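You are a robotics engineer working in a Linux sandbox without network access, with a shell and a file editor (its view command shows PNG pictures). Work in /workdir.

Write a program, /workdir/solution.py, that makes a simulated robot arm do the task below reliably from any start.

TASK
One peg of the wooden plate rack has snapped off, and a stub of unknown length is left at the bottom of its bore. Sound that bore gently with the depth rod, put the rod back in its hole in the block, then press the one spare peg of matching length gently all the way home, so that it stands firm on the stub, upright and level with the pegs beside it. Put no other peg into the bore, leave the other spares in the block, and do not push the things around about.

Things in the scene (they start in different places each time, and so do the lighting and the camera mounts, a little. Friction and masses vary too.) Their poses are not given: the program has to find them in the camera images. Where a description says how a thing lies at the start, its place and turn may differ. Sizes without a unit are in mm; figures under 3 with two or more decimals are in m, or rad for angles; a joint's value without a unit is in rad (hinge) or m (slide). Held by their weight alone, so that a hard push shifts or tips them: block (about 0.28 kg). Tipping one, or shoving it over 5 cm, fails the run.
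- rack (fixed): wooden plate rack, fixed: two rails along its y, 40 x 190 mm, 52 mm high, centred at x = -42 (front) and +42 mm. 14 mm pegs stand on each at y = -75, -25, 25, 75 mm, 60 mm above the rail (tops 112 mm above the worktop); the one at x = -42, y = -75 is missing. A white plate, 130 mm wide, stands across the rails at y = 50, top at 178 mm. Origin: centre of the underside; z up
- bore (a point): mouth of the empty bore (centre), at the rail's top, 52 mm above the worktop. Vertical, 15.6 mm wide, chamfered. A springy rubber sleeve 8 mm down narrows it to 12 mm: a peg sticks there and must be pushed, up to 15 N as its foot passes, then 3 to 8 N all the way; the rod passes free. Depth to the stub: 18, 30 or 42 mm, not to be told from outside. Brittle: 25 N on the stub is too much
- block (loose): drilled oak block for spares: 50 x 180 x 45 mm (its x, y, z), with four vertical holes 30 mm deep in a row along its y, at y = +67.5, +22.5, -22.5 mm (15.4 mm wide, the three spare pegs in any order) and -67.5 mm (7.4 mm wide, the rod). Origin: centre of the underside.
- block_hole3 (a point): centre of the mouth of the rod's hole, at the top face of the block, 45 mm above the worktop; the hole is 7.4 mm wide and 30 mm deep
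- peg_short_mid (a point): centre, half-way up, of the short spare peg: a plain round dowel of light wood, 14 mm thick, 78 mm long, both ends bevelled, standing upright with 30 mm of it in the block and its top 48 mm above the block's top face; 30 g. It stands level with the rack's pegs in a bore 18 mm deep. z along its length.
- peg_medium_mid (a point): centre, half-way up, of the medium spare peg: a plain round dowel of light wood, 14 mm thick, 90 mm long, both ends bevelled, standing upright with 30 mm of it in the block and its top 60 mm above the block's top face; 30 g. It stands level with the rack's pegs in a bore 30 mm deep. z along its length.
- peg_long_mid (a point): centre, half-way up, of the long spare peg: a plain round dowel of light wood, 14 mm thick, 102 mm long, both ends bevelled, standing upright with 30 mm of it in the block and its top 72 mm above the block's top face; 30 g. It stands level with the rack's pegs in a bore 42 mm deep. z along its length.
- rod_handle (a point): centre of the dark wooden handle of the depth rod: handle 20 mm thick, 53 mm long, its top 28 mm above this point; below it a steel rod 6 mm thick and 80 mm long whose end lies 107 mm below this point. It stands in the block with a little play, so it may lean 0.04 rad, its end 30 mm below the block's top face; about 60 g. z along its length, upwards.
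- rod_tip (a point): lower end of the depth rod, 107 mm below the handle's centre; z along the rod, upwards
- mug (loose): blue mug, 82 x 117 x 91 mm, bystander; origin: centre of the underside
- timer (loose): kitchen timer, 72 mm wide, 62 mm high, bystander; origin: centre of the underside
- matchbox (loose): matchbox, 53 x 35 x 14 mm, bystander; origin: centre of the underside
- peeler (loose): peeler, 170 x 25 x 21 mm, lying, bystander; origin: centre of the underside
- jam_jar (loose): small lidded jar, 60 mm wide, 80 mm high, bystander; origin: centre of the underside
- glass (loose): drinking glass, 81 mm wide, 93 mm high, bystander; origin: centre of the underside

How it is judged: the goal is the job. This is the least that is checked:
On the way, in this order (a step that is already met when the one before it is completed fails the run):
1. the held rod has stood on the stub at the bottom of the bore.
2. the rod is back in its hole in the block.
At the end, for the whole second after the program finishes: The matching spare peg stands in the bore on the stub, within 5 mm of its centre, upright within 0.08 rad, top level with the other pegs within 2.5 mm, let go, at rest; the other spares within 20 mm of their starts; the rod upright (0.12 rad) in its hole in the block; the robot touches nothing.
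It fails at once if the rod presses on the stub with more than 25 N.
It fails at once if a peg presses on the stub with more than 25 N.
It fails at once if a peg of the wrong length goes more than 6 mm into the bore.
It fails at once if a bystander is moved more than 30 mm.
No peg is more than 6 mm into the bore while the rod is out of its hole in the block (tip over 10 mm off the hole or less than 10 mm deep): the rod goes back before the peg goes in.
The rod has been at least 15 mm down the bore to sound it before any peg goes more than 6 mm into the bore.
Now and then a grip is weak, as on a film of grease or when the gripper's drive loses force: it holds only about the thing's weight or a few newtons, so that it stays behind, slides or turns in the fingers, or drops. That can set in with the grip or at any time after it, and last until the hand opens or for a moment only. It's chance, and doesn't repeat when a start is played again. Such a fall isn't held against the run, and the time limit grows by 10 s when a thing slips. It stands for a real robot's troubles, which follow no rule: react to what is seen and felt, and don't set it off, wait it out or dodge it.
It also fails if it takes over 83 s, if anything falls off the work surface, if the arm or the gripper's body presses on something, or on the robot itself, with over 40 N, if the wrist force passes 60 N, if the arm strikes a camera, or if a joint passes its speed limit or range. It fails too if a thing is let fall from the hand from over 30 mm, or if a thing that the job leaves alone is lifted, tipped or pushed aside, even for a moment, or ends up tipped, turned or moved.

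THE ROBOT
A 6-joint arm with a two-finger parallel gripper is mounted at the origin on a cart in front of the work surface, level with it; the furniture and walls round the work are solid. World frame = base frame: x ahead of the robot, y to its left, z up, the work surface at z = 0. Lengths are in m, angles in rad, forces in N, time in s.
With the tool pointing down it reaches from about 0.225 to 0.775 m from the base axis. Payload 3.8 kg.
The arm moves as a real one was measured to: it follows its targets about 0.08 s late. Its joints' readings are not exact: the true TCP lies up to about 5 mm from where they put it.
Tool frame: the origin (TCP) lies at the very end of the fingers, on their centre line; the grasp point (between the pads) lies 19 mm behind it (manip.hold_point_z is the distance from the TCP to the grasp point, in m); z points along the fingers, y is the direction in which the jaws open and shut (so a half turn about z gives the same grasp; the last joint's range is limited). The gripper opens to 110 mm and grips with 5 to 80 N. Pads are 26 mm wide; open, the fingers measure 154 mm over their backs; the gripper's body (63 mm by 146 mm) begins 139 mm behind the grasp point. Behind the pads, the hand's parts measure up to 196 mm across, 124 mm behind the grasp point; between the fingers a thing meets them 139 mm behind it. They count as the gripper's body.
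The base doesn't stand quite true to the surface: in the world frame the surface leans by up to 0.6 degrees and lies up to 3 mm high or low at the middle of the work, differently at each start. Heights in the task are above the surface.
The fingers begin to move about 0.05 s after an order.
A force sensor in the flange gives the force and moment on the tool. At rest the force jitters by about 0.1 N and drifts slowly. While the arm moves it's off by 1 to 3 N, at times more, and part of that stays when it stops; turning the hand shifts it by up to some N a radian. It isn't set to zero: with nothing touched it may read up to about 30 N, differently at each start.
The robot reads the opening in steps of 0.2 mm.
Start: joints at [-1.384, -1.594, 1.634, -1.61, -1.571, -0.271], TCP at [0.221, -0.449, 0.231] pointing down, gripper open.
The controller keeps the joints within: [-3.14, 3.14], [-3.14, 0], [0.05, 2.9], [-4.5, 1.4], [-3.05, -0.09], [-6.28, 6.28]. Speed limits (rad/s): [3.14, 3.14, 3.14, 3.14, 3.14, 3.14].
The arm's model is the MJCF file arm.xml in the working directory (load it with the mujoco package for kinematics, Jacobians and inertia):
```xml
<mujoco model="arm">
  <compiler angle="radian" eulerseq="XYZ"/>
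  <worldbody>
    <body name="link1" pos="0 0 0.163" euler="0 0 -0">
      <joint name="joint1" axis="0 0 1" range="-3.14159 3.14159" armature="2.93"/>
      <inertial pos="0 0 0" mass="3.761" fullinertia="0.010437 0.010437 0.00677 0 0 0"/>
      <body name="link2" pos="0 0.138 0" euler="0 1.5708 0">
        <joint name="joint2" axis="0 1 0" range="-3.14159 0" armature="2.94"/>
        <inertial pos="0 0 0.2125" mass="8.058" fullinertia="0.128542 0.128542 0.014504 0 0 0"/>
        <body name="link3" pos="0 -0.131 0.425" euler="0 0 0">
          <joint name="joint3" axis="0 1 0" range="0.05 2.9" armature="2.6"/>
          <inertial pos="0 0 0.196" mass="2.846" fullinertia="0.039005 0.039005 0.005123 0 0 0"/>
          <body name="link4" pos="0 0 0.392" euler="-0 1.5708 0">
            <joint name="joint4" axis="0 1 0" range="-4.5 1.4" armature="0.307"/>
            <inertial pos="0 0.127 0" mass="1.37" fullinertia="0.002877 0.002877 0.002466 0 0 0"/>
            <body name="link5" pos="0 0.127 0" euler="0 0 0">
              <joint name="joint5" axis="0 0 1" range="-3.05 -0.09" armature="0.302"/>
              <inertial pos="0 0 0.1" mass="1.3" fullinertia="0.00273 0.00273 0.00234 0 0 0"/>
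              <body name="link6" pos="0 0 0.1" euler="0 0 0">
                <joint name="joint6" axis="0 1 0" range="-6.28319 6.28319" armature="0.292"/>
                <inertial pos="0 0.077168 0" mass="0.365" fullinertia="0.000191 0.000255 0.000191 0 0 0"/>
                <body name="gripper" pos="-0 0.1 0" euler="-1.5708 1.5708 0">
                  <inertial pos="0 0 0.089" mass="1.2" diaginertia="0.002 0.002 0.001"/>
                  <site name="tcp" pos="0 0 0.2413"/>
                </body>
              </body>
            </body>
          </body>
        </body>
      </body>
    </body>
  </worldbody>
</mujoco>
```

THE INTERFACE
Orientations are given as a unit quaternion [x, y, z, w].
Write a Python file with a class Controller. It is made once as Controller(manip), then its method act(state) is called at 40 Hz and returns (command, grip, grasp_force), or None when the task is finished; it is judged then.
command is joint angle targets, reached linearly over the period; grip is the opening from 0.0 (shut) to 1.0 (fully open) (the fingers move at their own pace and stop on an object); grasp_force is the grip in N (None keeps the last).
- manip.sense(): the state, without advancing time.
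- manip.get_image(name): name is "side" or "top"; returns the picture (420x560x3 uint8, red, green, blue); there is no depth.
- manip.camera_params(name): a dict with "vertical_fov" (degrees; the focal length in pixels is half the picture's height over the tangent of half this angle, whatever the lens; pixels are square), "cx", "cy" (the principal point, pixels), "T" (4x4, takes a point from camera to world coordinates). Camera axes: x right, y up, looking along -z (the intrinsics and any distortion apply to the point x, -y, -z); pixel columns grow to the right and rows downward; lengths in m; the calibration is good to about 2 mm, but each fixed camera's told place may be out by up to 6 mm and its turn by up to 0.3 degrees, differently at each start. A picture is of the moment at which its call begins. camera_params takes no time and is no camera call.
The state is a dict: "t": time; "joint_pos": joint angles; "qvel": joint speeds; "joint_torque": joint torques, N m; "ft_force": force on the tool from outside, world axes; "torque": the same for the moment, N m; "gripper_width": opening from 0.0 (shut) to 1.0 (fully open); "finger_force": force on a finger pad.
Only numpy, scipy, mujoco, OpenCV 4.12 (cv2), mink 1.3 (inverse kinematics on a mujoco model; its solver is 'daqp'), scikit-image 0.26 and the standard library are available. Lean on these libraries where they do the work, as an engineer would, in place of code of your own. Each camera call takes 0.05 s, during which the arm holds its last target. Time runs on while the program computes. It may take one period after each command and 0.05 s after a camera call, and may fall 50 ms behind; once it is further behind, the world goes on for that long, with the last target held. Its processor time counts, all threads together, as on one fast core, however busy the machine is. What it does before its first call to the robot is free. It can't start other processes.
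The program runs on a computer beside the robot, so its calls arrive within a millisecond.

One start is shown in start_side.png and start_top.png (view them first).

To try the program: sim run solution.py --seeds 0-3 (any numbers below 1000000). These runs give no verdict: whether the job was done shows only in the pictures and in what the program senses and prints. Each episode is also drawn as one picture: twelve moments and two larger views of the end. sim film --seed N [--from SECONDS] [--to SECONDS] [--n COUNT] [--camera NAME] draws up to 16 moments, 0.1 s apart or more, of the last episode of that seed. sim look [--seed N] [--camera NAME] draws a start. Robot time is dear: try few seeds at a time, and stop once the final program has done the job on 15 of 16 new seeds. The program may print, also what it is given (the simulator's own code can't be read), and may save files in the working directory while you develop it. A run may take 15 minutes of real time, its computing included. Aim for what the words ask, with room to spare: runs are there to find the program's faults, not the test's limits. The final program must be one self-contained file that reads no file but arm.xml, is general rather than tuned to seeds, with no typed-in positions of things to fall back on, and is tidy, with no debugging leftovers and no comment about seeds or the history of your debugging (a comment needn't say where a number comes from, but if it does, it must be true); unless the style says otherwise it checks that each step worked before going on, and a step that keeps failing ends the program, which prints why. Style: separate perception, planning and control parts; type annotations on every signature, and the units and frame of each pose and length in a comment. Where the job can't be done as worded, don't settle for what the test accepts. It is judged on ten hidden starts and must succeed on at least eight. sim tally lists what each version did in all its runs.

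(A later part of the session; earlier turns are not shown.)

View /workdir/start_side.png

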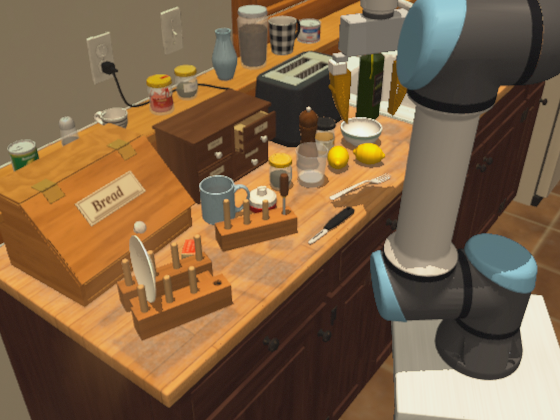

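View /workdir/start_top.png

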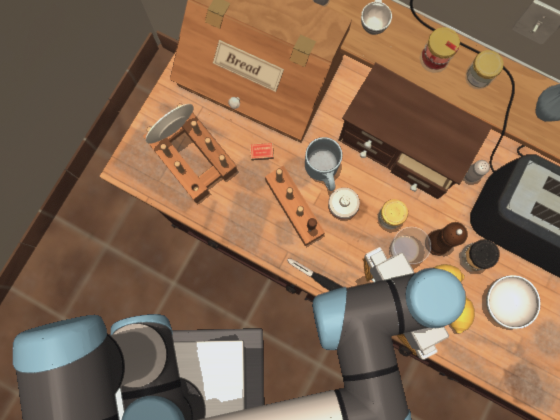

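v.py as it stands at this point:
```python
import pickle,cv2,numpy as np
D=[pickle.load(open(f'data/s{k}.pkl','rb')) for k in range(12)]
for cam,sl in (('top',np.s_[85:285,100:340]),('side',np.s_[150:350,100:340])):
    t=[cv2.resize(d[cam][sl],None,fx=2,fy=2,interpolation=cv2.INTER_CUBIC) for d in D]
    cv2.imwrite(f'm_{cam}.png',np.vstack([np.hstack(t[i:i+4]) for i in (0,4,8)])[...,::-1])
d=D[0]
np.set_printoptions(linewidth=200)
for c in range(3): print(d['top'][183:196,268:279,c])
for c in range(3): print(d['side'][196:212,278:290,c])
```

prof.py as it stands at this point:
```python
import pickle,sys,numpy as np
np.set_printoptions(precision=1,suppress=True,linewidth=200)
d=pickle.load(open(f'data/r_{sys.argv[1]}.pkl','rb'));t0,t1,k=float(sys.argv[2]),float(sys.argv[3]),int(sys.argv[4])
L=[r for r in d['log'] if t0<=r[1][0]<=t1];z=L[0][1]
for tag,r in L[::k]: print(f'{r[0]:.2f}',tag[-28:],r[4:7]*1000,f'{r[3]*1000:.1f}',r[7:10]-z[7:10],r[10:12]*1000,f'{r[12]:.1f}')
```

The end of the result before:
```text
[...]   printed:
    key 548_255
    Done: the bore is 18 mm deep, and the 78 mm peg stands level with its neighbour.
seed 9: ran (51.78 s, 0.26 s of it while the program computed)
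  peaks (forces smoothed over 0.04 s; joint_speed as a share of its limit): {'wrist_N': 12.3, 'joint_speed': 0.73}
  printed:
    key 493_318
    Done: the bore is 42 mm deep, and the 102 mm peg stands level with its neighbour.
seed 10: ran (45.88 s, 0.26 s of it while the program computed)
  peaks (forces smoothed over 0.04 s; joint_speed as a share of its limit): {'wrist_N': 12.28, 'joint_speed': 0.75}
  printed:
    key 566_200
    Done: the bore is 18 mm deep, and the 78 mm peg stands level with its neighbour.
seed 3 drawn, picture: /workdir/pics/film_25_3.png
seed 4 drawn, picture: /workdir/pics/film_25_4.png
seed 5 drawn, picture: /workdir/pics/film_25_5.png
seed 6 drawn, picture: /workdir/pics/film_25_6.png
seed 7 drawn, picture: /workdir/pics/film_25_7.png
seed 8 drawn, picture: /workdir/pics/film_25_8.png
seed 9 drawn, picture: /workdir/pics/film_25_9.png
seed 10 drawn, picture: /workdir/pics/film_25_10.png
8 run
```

```bash
cd /workdir; cat > summ.py <<'E'
import glob,re,sys,os,pickle,numpy as np
fs=sorted(glob.glob('data/r_*.txt'),key=os.path.getmtime)[-int(sys.argv[1]):]
for f in fs:
    L=open(f).read().split('\n');g=lambda p:[l for l in L if re.search(p,l)]
    d=pickle.load(open(f[:-3]+'pkl','rb'));a=np.array([r[1] for r in d['log']]);tags=[r[0] for r in d['log']]
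    held=np.array([('sound' in t or 'carry' in t or 'press' in t) for t in tags])
    print(f[7:-4],len(L),'pinch',[round(float(l.split('d=[')[1].split()[1] if l.split('d=[')[1].split()[1]!=']' else 0),1) for l in g(r'centre_on\(')],
      'reach',[l.split('tip=')[1].strip('[]').split()[-1] for l in g(r'touch_rail\(')],'look',[l.split('-> ')[1].split(' d=')[0] for l in g(r'look_at_rod\(')],
      'entry',[l.split('d=')[1].split(' w')[0] for l in g(r'start_peg/press\(')],'ret',len(g('return_rod/probe')),'grips',len(g(r'/grip\(')),'minFF',round(a[held,12].min(),1) if held.any() else '')
E
python summ.py 11
```

```text
550_241 44 pinch [2.2, -1.5] reach ['92.61', '92.53', '67.1'] look ['[-0.29  0.   99.5 ]', '[-0.21  0.   93.5 ]'] entry ['[-0.01  0.    7.47]'] ret 3 grips 2 minFF 40.0
574_241 44 pinch [-3.2, 2.9] reach ['93.08', '93.03', '67.11'] look ['[ 0.55  0.   95.5 ]', '[ 0.33  0.   96.5 ]'] entry ['[0.06 0.02 7.45]'] ret 3 grips 2 minFF 40.0
568_271 44 pinch [-0.0, -4.2] reach ['90.96', '90.96', '66.98'] look ['[ 1.04  0.   92.5 ]', '[ 1.19  0.   94.5 ]'] entry ['[0.04 0.03 7.41]'] ret 3 grips 2 minFF 40.0
569_302 44 pinch [0.4, -4.0] reach ['94.4', '94.31', '54.97'] look ['[ 0.33  0.   98.5 ]', '[-0.4  0.  94.5]'] entry ['[-0.04 -0.    7.37]'] ret 3 grips 2 minFF 40.0
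565_305 44 pinch [5.1, -0.3] reach ['93.31', '93.23', '66.93'] look ['[ 1.56  0.   93.5 ]', '[ 1.16  0.   95.5 ]'] entry ['[ 0.05 -0.01  7.41]'] ret 3 grips 2 minFF 40.0
591_231 44 pinch [0.2, -0.3] reach ['91.15', '91.15', '67.03'] look ['[ 1.03  0.   96.5 ]', '[ 1.07  0.   94.5 ]'] entry ['[0.02 0.01 7.37]'] ret 3 grips 2 minFF 40.0
569_213 44 pinch [4.5, -1.7] reach ['91.64', '91.65', '67.32'] look ['[ 0.07  0.   94.5 ]', '[ 0.06  0.   93.5 ]'] entry ['[-0.   -0.    7.41]'] ret 3 grips 2 minFF 40.0
561_223 44 pinch [1.7, -0.5] reach ['93.35', '93.41', '43.1'] look ['[ 1.01  0.   94.5 ]', '[ 0.94  0.   92.5 ]'] entry ['[-0.    0.    7.37]'] ret 3 grips 2 minFF 40.0
548_255 44 pinch [3.6, -6.5] reach ['92.27', '92.27', '43.16'] look ['[-1.   0.  98.5]', '[-0.85  0.   93.5 ]'] entry ['[-0.    0.    7.38]'] ret 3 grips 2 minFF 40.0
566_200 44 pinch [1.9, 1.6] reach ['91.78', '91.74', '43.13'] look ['[-0.55  0.   94.5 ]', '[-0.97  0.   92.5 ]'] entry ['[-0.02 -0.08  7.43]'] ret 3 grips 2 minFF 40.0
493_318 44 pinch [-0.9, 5.0] reach ['91.86', '91.86', '67.11'] look ['[-1.44  0.   98.5 ]', '[-0.45  0.   92.5 ]'] entry ['[ 0.   -0.    7.47]'] ret 3 grips 2 minFF 40.0
```

```bash
cd /workdir; cp solution.py v1.py; cat > drop_tail.py <<'E'

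import random
def _run(self):
    arm=self.arm;p0,R0=arm.target.copy(),arm.target_rot
    self.survey();sc=self.scene
    rng=random.Random(int(sc.x[0]*1e6))
    yield from self.feel_neighbour()
    for kind in rng.sample(['rod','peg'],2):
        h=rng.randrange(3)
        foot=sc.to_world(BLOCK,np.array([0,ROD_HOLE[1] if kind=='rod' else PEG_HOLES_Y[h],HOLE_FLOOR]))
        arm.opening=.036
        yield from arm.travel(np.array([*foot[:2],self.travel_height]),self.block_rot,self.travel_height)
        yield from self.take(foot,*((ROD_LENGTH,.02,ROD_OVERLAP) if kind=='rod' else (sc.lengths[h],.014,PEG_OVERLAP)))
        at=int(rng.uniform(.8,2.0)*40);print(kind,sc.lengths[h],at/40)
        for i,_ in enumerate(self.carry(sc.to_world(RACK,RAIL_SPOT),self.rack_rot)):
            if i==at: arm.opening=arm.held_width+.001;arm.held_width=0
            yield
            if i==at+14: break
        yield from arm.travel(p0,R0,p0[2]);yield from arm.wait(.4)
        self.picture('top');self.picture('side');_save(None)
Job.run=_run
E
cat v1.py dbg_tail.py drop_tail.py > drop.py; mkdir -p old; mv data/r_* old/; sim run drop.py --seeds 20-25; mkdir -p drops; mv data/r_* drops/
cat > v.py <<'E'
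import pickle,glob,cv2,numpy as np
t=[]
for f in sorted(glob.glob('drops/*.pkl')):
    im=pickle.load(open(f,'rb'))['imgs'];print(f,len(im))
    t.append(np.hstack([cv2.resize(im[-2][2][90:300,100:370],None,fx=2,fy=2),cv2.resize(im[-1][2][150:360,100:370],None,fx=2,fy=2)]))
cv2.imwrite('m.png',np.vstack([np.hstack(t[i:i+2]) for i in (0,2,4)])[...,::-1])
E
python v.py
```

View /workdir/m.png

```text
seed 20: ran (25.17 s, 0.24 s of it while the program computed)
  peaks (forces smoothed over 0.04 s; joint_speed as a share of its limit): {'wrist_N': 10.46, 'joint_speed': 0.62}
  printed:
    key 574_223
    peg 0.078 1.925
    rod 0.09 0.8
seed 21: ran (25.47 s, 0.27 s of it while the program computed)
  peaks (forces smoothed over 0.04 s; joint_speed as a share of its limit): {'wrist_N': 10.8, 'joint_speed': 0.62}
  printed:
    key 590_232
    rod 0.078 1.025
    peg 0.09 1.75
seed 22: ran (16.8 s, 0.23 s of it while the program computed)
  peaks (forces smoothed over 0.04 s; joint_speed as a share of its limit): {'wrist_N': 10.67, 'joint_speed': 0.8}
  printed:
    key 549_198
    peg 0.09 1.55
    Stopped: StepFailed('the arm cannot follow the planned way')
seed 23: ran (16.0 s, 0.35 s of it while the program computed)
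  peaks (forces smoothed over 0.04 s; joint_speed as a share of its limit): {'wrist_N': 8.92, 'joint_speed': 0.85}
  printed:
    key 557_226
    rod 0.078 1.025
    Stopped: StepFailed('the arm cannot follow the planned way')
seed 24: ran (16.21 s, 0.23 s of it while the program computed)
  peaks (forces smoothed over 0.04 s; joint_speed as a share of its limit): {'wrist_N': 10.78, 'joint_speed': 0.79}
  printed:
    key 546_230
    peg 0.09 1.7
    Stopped: StepFailed('the arm cannot follow the planned way')
seed 25: ran (17.97 s, 0.38 s of it while the program computed)
  peaks (forces smoothed over 0.04 s; joint_speed as a share of its limit): {'wrist_N': 10.93, 'joint_speed': 0.83}
  printed:
    key 532_271
    The grip does not hold; gripping again.
    peg 0.078 1.425
    Stopped: StepFailed('the arm cannot follow the planned way')
seed 20 drawn, picture: /workdir/pics/film_31_20.png
seed 21 drawn, picture: /workdir/pics/film_31_21.png
seed 22 drawn, picture: /workdir/pics/film_31_22.png
seed 23 drawn, picture: /workdir/pics/film_31_23.png
seed 24 drawn, picture: /workdir/pics/film_31_24.png
seed 25 drawn, picture: /workdir/pics/film_31_25.png
6 run
drops/r_532_271.pkl 2
drops/r_546_230.pkl 2
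drops/r_549_198.pkl 2
drops/r_557_226.pkl 2
drops/r_574_223.pkl 6
drops/r_590_232.pkl 6
```

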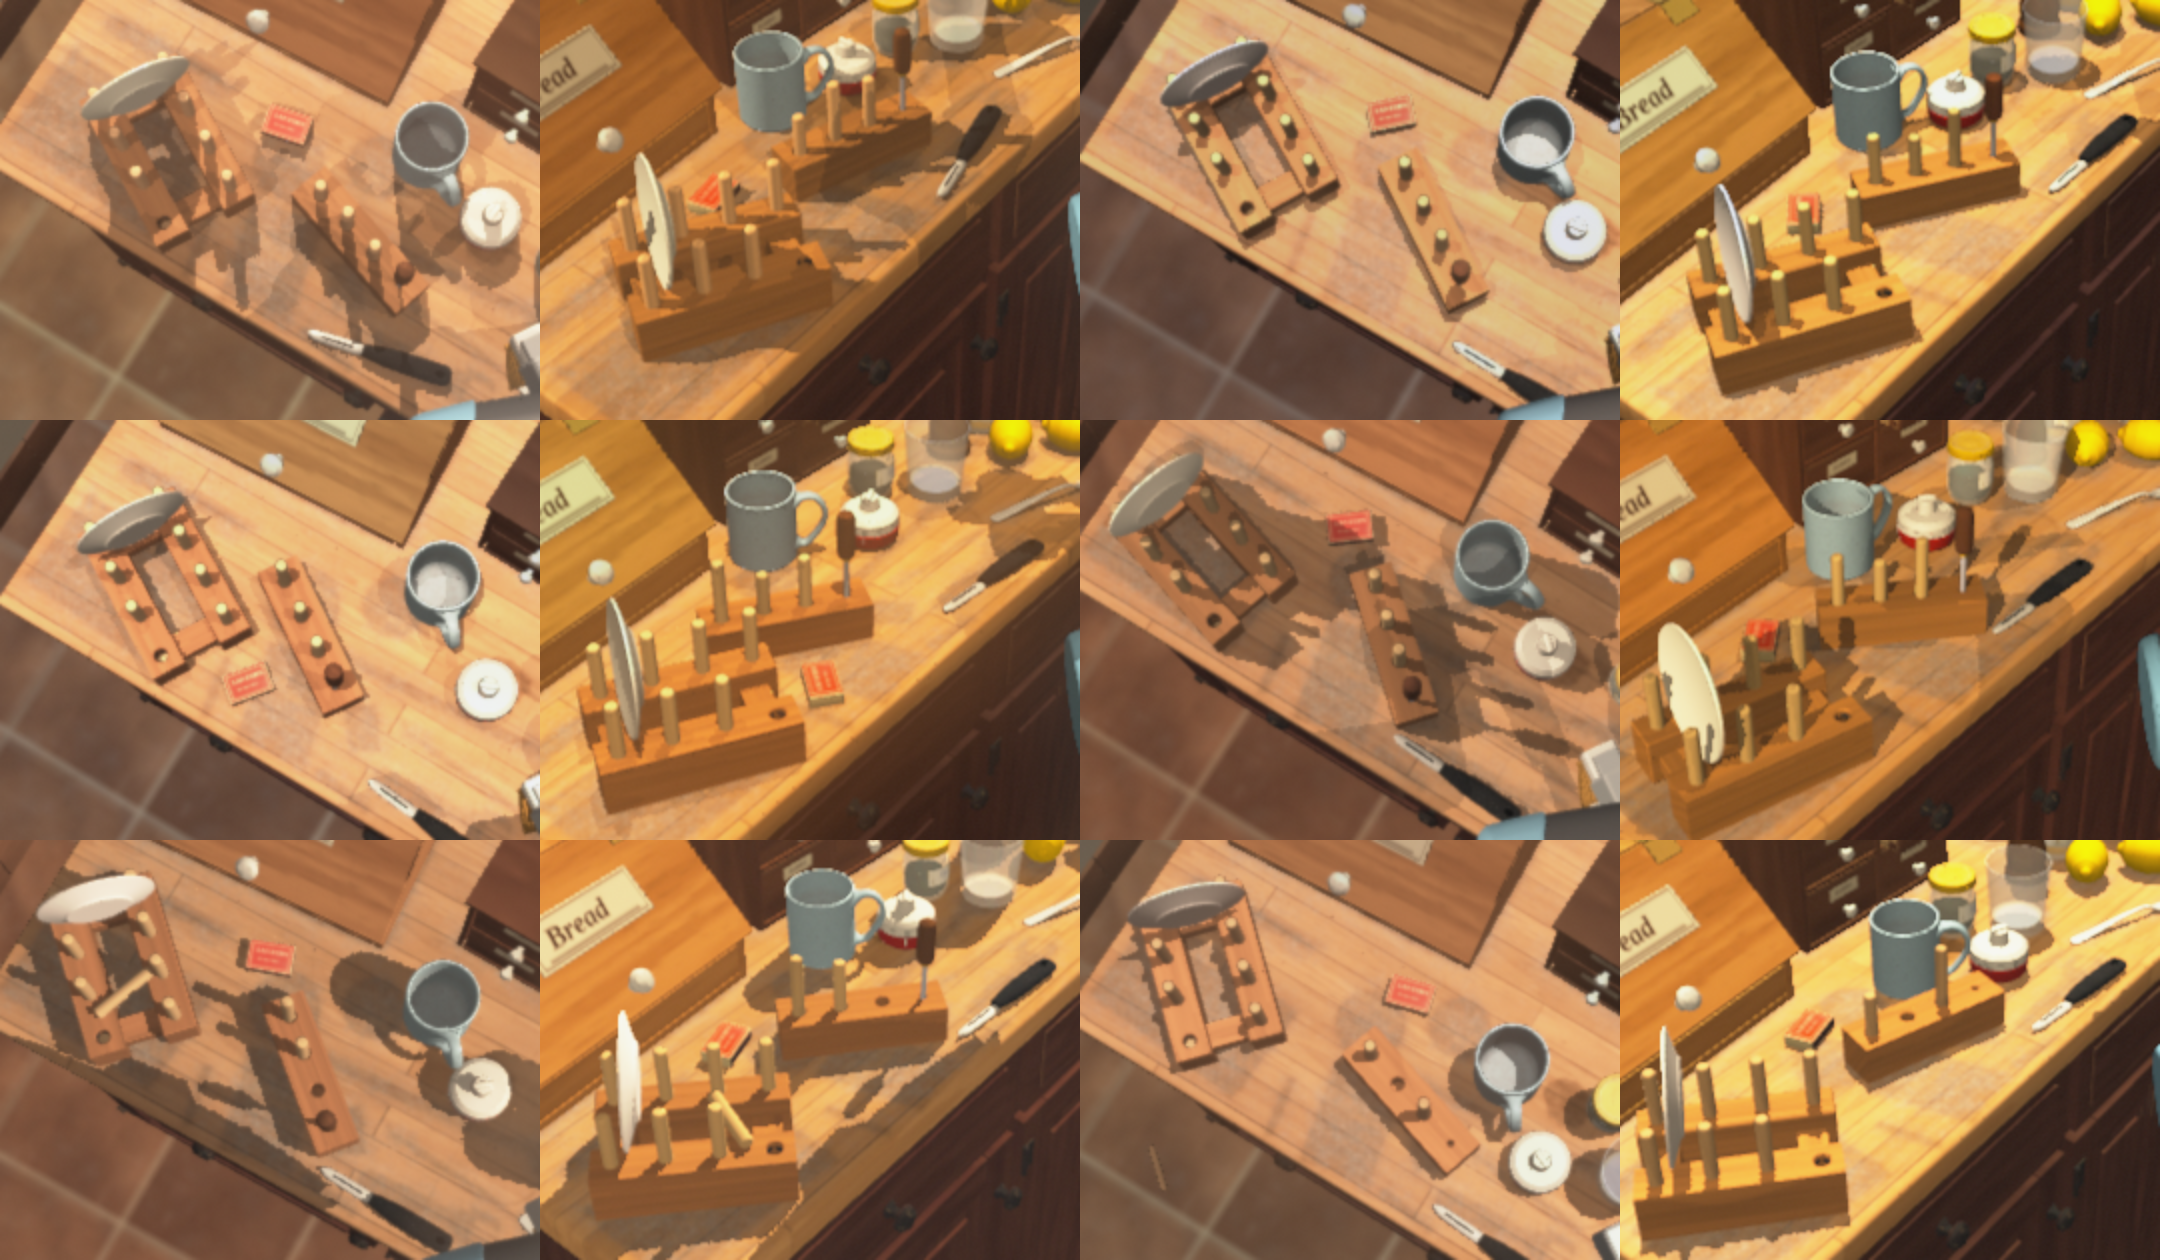

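```bash
cd /workdir; cat drops/r_532_271.txt | tail -9; cp drops/r_532_271.pkl data/; python prof.py 532_271 11.5 14.5 3; rm data/r_532*; python -c "
import cv2,numpy as np
a=[cv2.imread(f'pics/film_31_{s}.png')[675:] for s in (22,23,24,25)]
cv2.imwrite('m.png',np.vstack(a))"
```

View /workdir/m.png

```text
8.0-9.1 feel_neighbour/feel_top/probe(98.6,115.6) -> 108.4 d=[ 0.    0.   12.12] w=0.4 tip=
7.7-9.3 feel_neighbour/feel_top([498.32 -25.66 120.56],115.6,98.6) -> 108.4 d=[0.   0.   7.12] w=0.4 tip=
0.0-9.3 feel_neighbour() -> None d=[ 159.58 -479.83  117.66] w=0.4 tip=
11.5-12.2 take/grip_standing/grip(14.0) -> True d=[0. 0. 0.] w=10.8 tip=
12.2-12.7 take/grip_standing/probe(53.0) -> None d=[0. 0. 2.] w=12.9 tip=
13.0-13.7 take/grip_standing/grip(14.0) -> True d=[0. 0. 0.] w=8.9 tip=
13.7-13.9 take/grip_standing/probe(53.0) -> 54.8 d=[0.   0.   0.55] w=8.9 tip=
10.8-13.9 take/grip_standing([ 492.15 -224.45   54.95],14.0) -> None d=[  0.     0.   107.83] w=8.9 tip=[ 0.  0. 43.]
10.7-13.9 take([ 492.15 -224.45   11.95],78.0,14.0,35.0) -> None d=[  0.     0.   107.83] w=8.9 tip=[ 0.  0. 43.]
11.50 take/grip_standing/grip [ 491.7 -224.1   56.3] 55.0 [0. 0. 0.] [28.8 30. ] 0.0
11.57 take/grip_standing/grip [ 491.9 -224.3   54.8] 55.0 [ 0.2 -0.1  1. ] [25.5 29.5] 0.0
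11.65 take/grip_standing/grip [ 492.1 -224.4   54.8] 55.0 [0.5 0.5 1.6] [22.1 26.8] 0.0
11.72 take/grip_standing/grip [ 492.1 -224.4   54.9] 55.0 [0.6 0.4 1.4] [18.7 23.7] 0.0
11.80 take/grip_standing/grip [ 492.1 -224.4   54.9] 55.0 [0.7 0.4 1.3] [15.3 20.4] 0.0
11.88 take/grip_standing/grip [ 492.2 -224.5   55. ] 55.0 [0.6 0.5 1.6] [12.  17.1] 0.0
11.95 take/grip_standing/grip [ 492.2 -224.5   55. ] 55.0 [0.6 0.5 1.2] [ 8.6 13.5] 0.3
12.03 take/grip_standing/grip [ 492.2 -224.5   55. ] 55.0 [0.6 0.3 1. ] [ 0.  10.8] 40.1
12.10 take/grip_standing/grip [ 492.2 -224.5   54.9] 55.0 [0.6 0.2 1.1] [ 0.  10.8] 40.0
12.18 take/grip_standing/probe [ 492.2 -224.4   54.9] 54.9 [0.6 0.2 1.1] [ 0.  10.8] 40.0
12.25 take/grip_standing/probe [ 492.2 -224.5   54.9] 54.5 [0.2 0.5 3.3] [ 0.  10.8] 40.0
12.32 take/grip_standing/probe [ 492.3 -224.6   54.8] 54.5 [-0.6  1.2  6.3] [ 0.  10.8] 40.0
12.40 take/grip_standing/probe [ 492.3 -224.6   54.8] 54.4 [ 0.3 -0.1  2.7] [ 0. 10.] 22.2
12.47 take/grip_standing/probe [ 492.2 -224.5   54.5] 53.7 [ 0.3 -0.1  1.6] [ 0.  12.7] 3.1
12.55 take/grip_standing/probe [ 492.2 -224.5   54. ] 53.1 [0.4 0.1 1.9] [ 0.  12.9] 2.6
12.62 take/grip_standing/probe [ 492.2 -224.5   53.3] 53.0 [0.5 0.1 1.1] [ 0.  12.9] 2.6
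12.70 take/grip_standing/probe [ 492.2 -224.5   53. ] 53.0 [0.3 0.3 1.2] [ 0.  12.9] 2.6
12.78 take/grip_standing [ 492.2 -224.5   53. ] 53.0 [0.1 0.4 1.4] [30.  12.9] 2.6
12.85 take/grip_standing [ 492.2 -224.5   53. ] 53.0 [0.3 0.2 1.1] [30.  24.8] 0.0
12.93 take/grip_standing [ 492.1 -224.4   53. ] 54.0 [0.1 0.3 1. ] [30.  28.9] 0.0
13.00 take/grip_standing [ 492.1 -224.4   53.6] 55.0 [0.4 0.2 0.4] [30.  29.8] 0.0
13.07 take/grip_standing/grip [ 492.2 -224.5   54.7] 55.0 [ 0.1 -0.1  0.6] [26.6 30. ] 0.0
13.15 take/grip_standing/grip [ 492.2 -224.5   55. ] 55.0 [0.1 0.3 0.2] [23.2 27.9] 0.0
13.22 take/grip_standing/grip [ 492.2 -224.5   55. ] 55.0 [-0.   0.2  0.4] [19.8 24.8] 0.0
13.30 take/grip_standing/grip [ 492.2 -224.5   55. ] 55.0 [0.1 0.3 0.4] [16.5 21.4] 0.0
13.38 take/grip_standing/grip [ 492.2 -224.4   55. ] 55.0 [0.2 0.1 0.3] [13.1 18.1] 0.0
13.45 take/grip_standing/grip [ 492.2 -224.5   55. ] 55.0 [0.  0.2 0.3] [ 9.7 14.8] 0.0
13.53 take/grip_standing/grip [ 492.2 -224.5   54.9] 55.0 [0.2 0.4 0.3] [ 0.  11.4] 10.8
13.60 take/grip_standing/grip [ 492.2 -224.5   55. ] 55.0 [0.1 0.2 0.3] [0.  8.9] 40.0
13.68 take/grip_standing/grip [ 492.2 -224.5   55. ] 55.0 [0.  0.1 0.3] [0.  8.9] 40.0
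13.75 take/grip_standing/probe [ 492.2 -224.5   54.9] 54.4 [-0.1  0.3  0.8] [0.  8.9] 40.0
13.82 take/grip_standing/probe [ 492.3 -224.5   54.7] 54.4 [-0.8  1.1  6.1] [0.  8.9] 40.0
13.90 take/grip_standing/probe [ 492.3 -224.6   54.7] 54.4 [-1.   1.4  5.5] [0.  8.9] 40.0
13.97 carry [ 492.3 -224.6   54.7] 54.6 [-1.1  1.3  5.1] [0.  8.9] 40.0
14.05 carry [ 492.3 -224.5   54.9] 56.6 [-0.3  0.5  1.4] [0.  8.9] 40.0
14.12 carry [ 492.  -224.4   56.1] 62.2 [-0.1  1.1 -1. ] [0.  8.9] 40.0
14.20 carry [ 491.9 -224.3   60.7] 72.1 [ 0.4  0.6 -1.2] [0.  8.9] 40.0
14.28 carry [ 491.9 -224.3   69.6] 86.0 [ 1.9  0.9 -0.8] [0.  8.9] 40.0
14.35 carry [ 492.  -224.3   82.5] 102.9 [ 0.4  0.5 -0.7] [0.  8.9] 40.0
14.43 carry [ 492.  -224.4   98.7] 121.5 [-0.9  0.8  0.9] [0.  8.9] 40.0
14.50 carry [ 492.1 -224.4  117. ] 140.2 [0.1 0.6 0.9] [0.  8.9] 40.0
```

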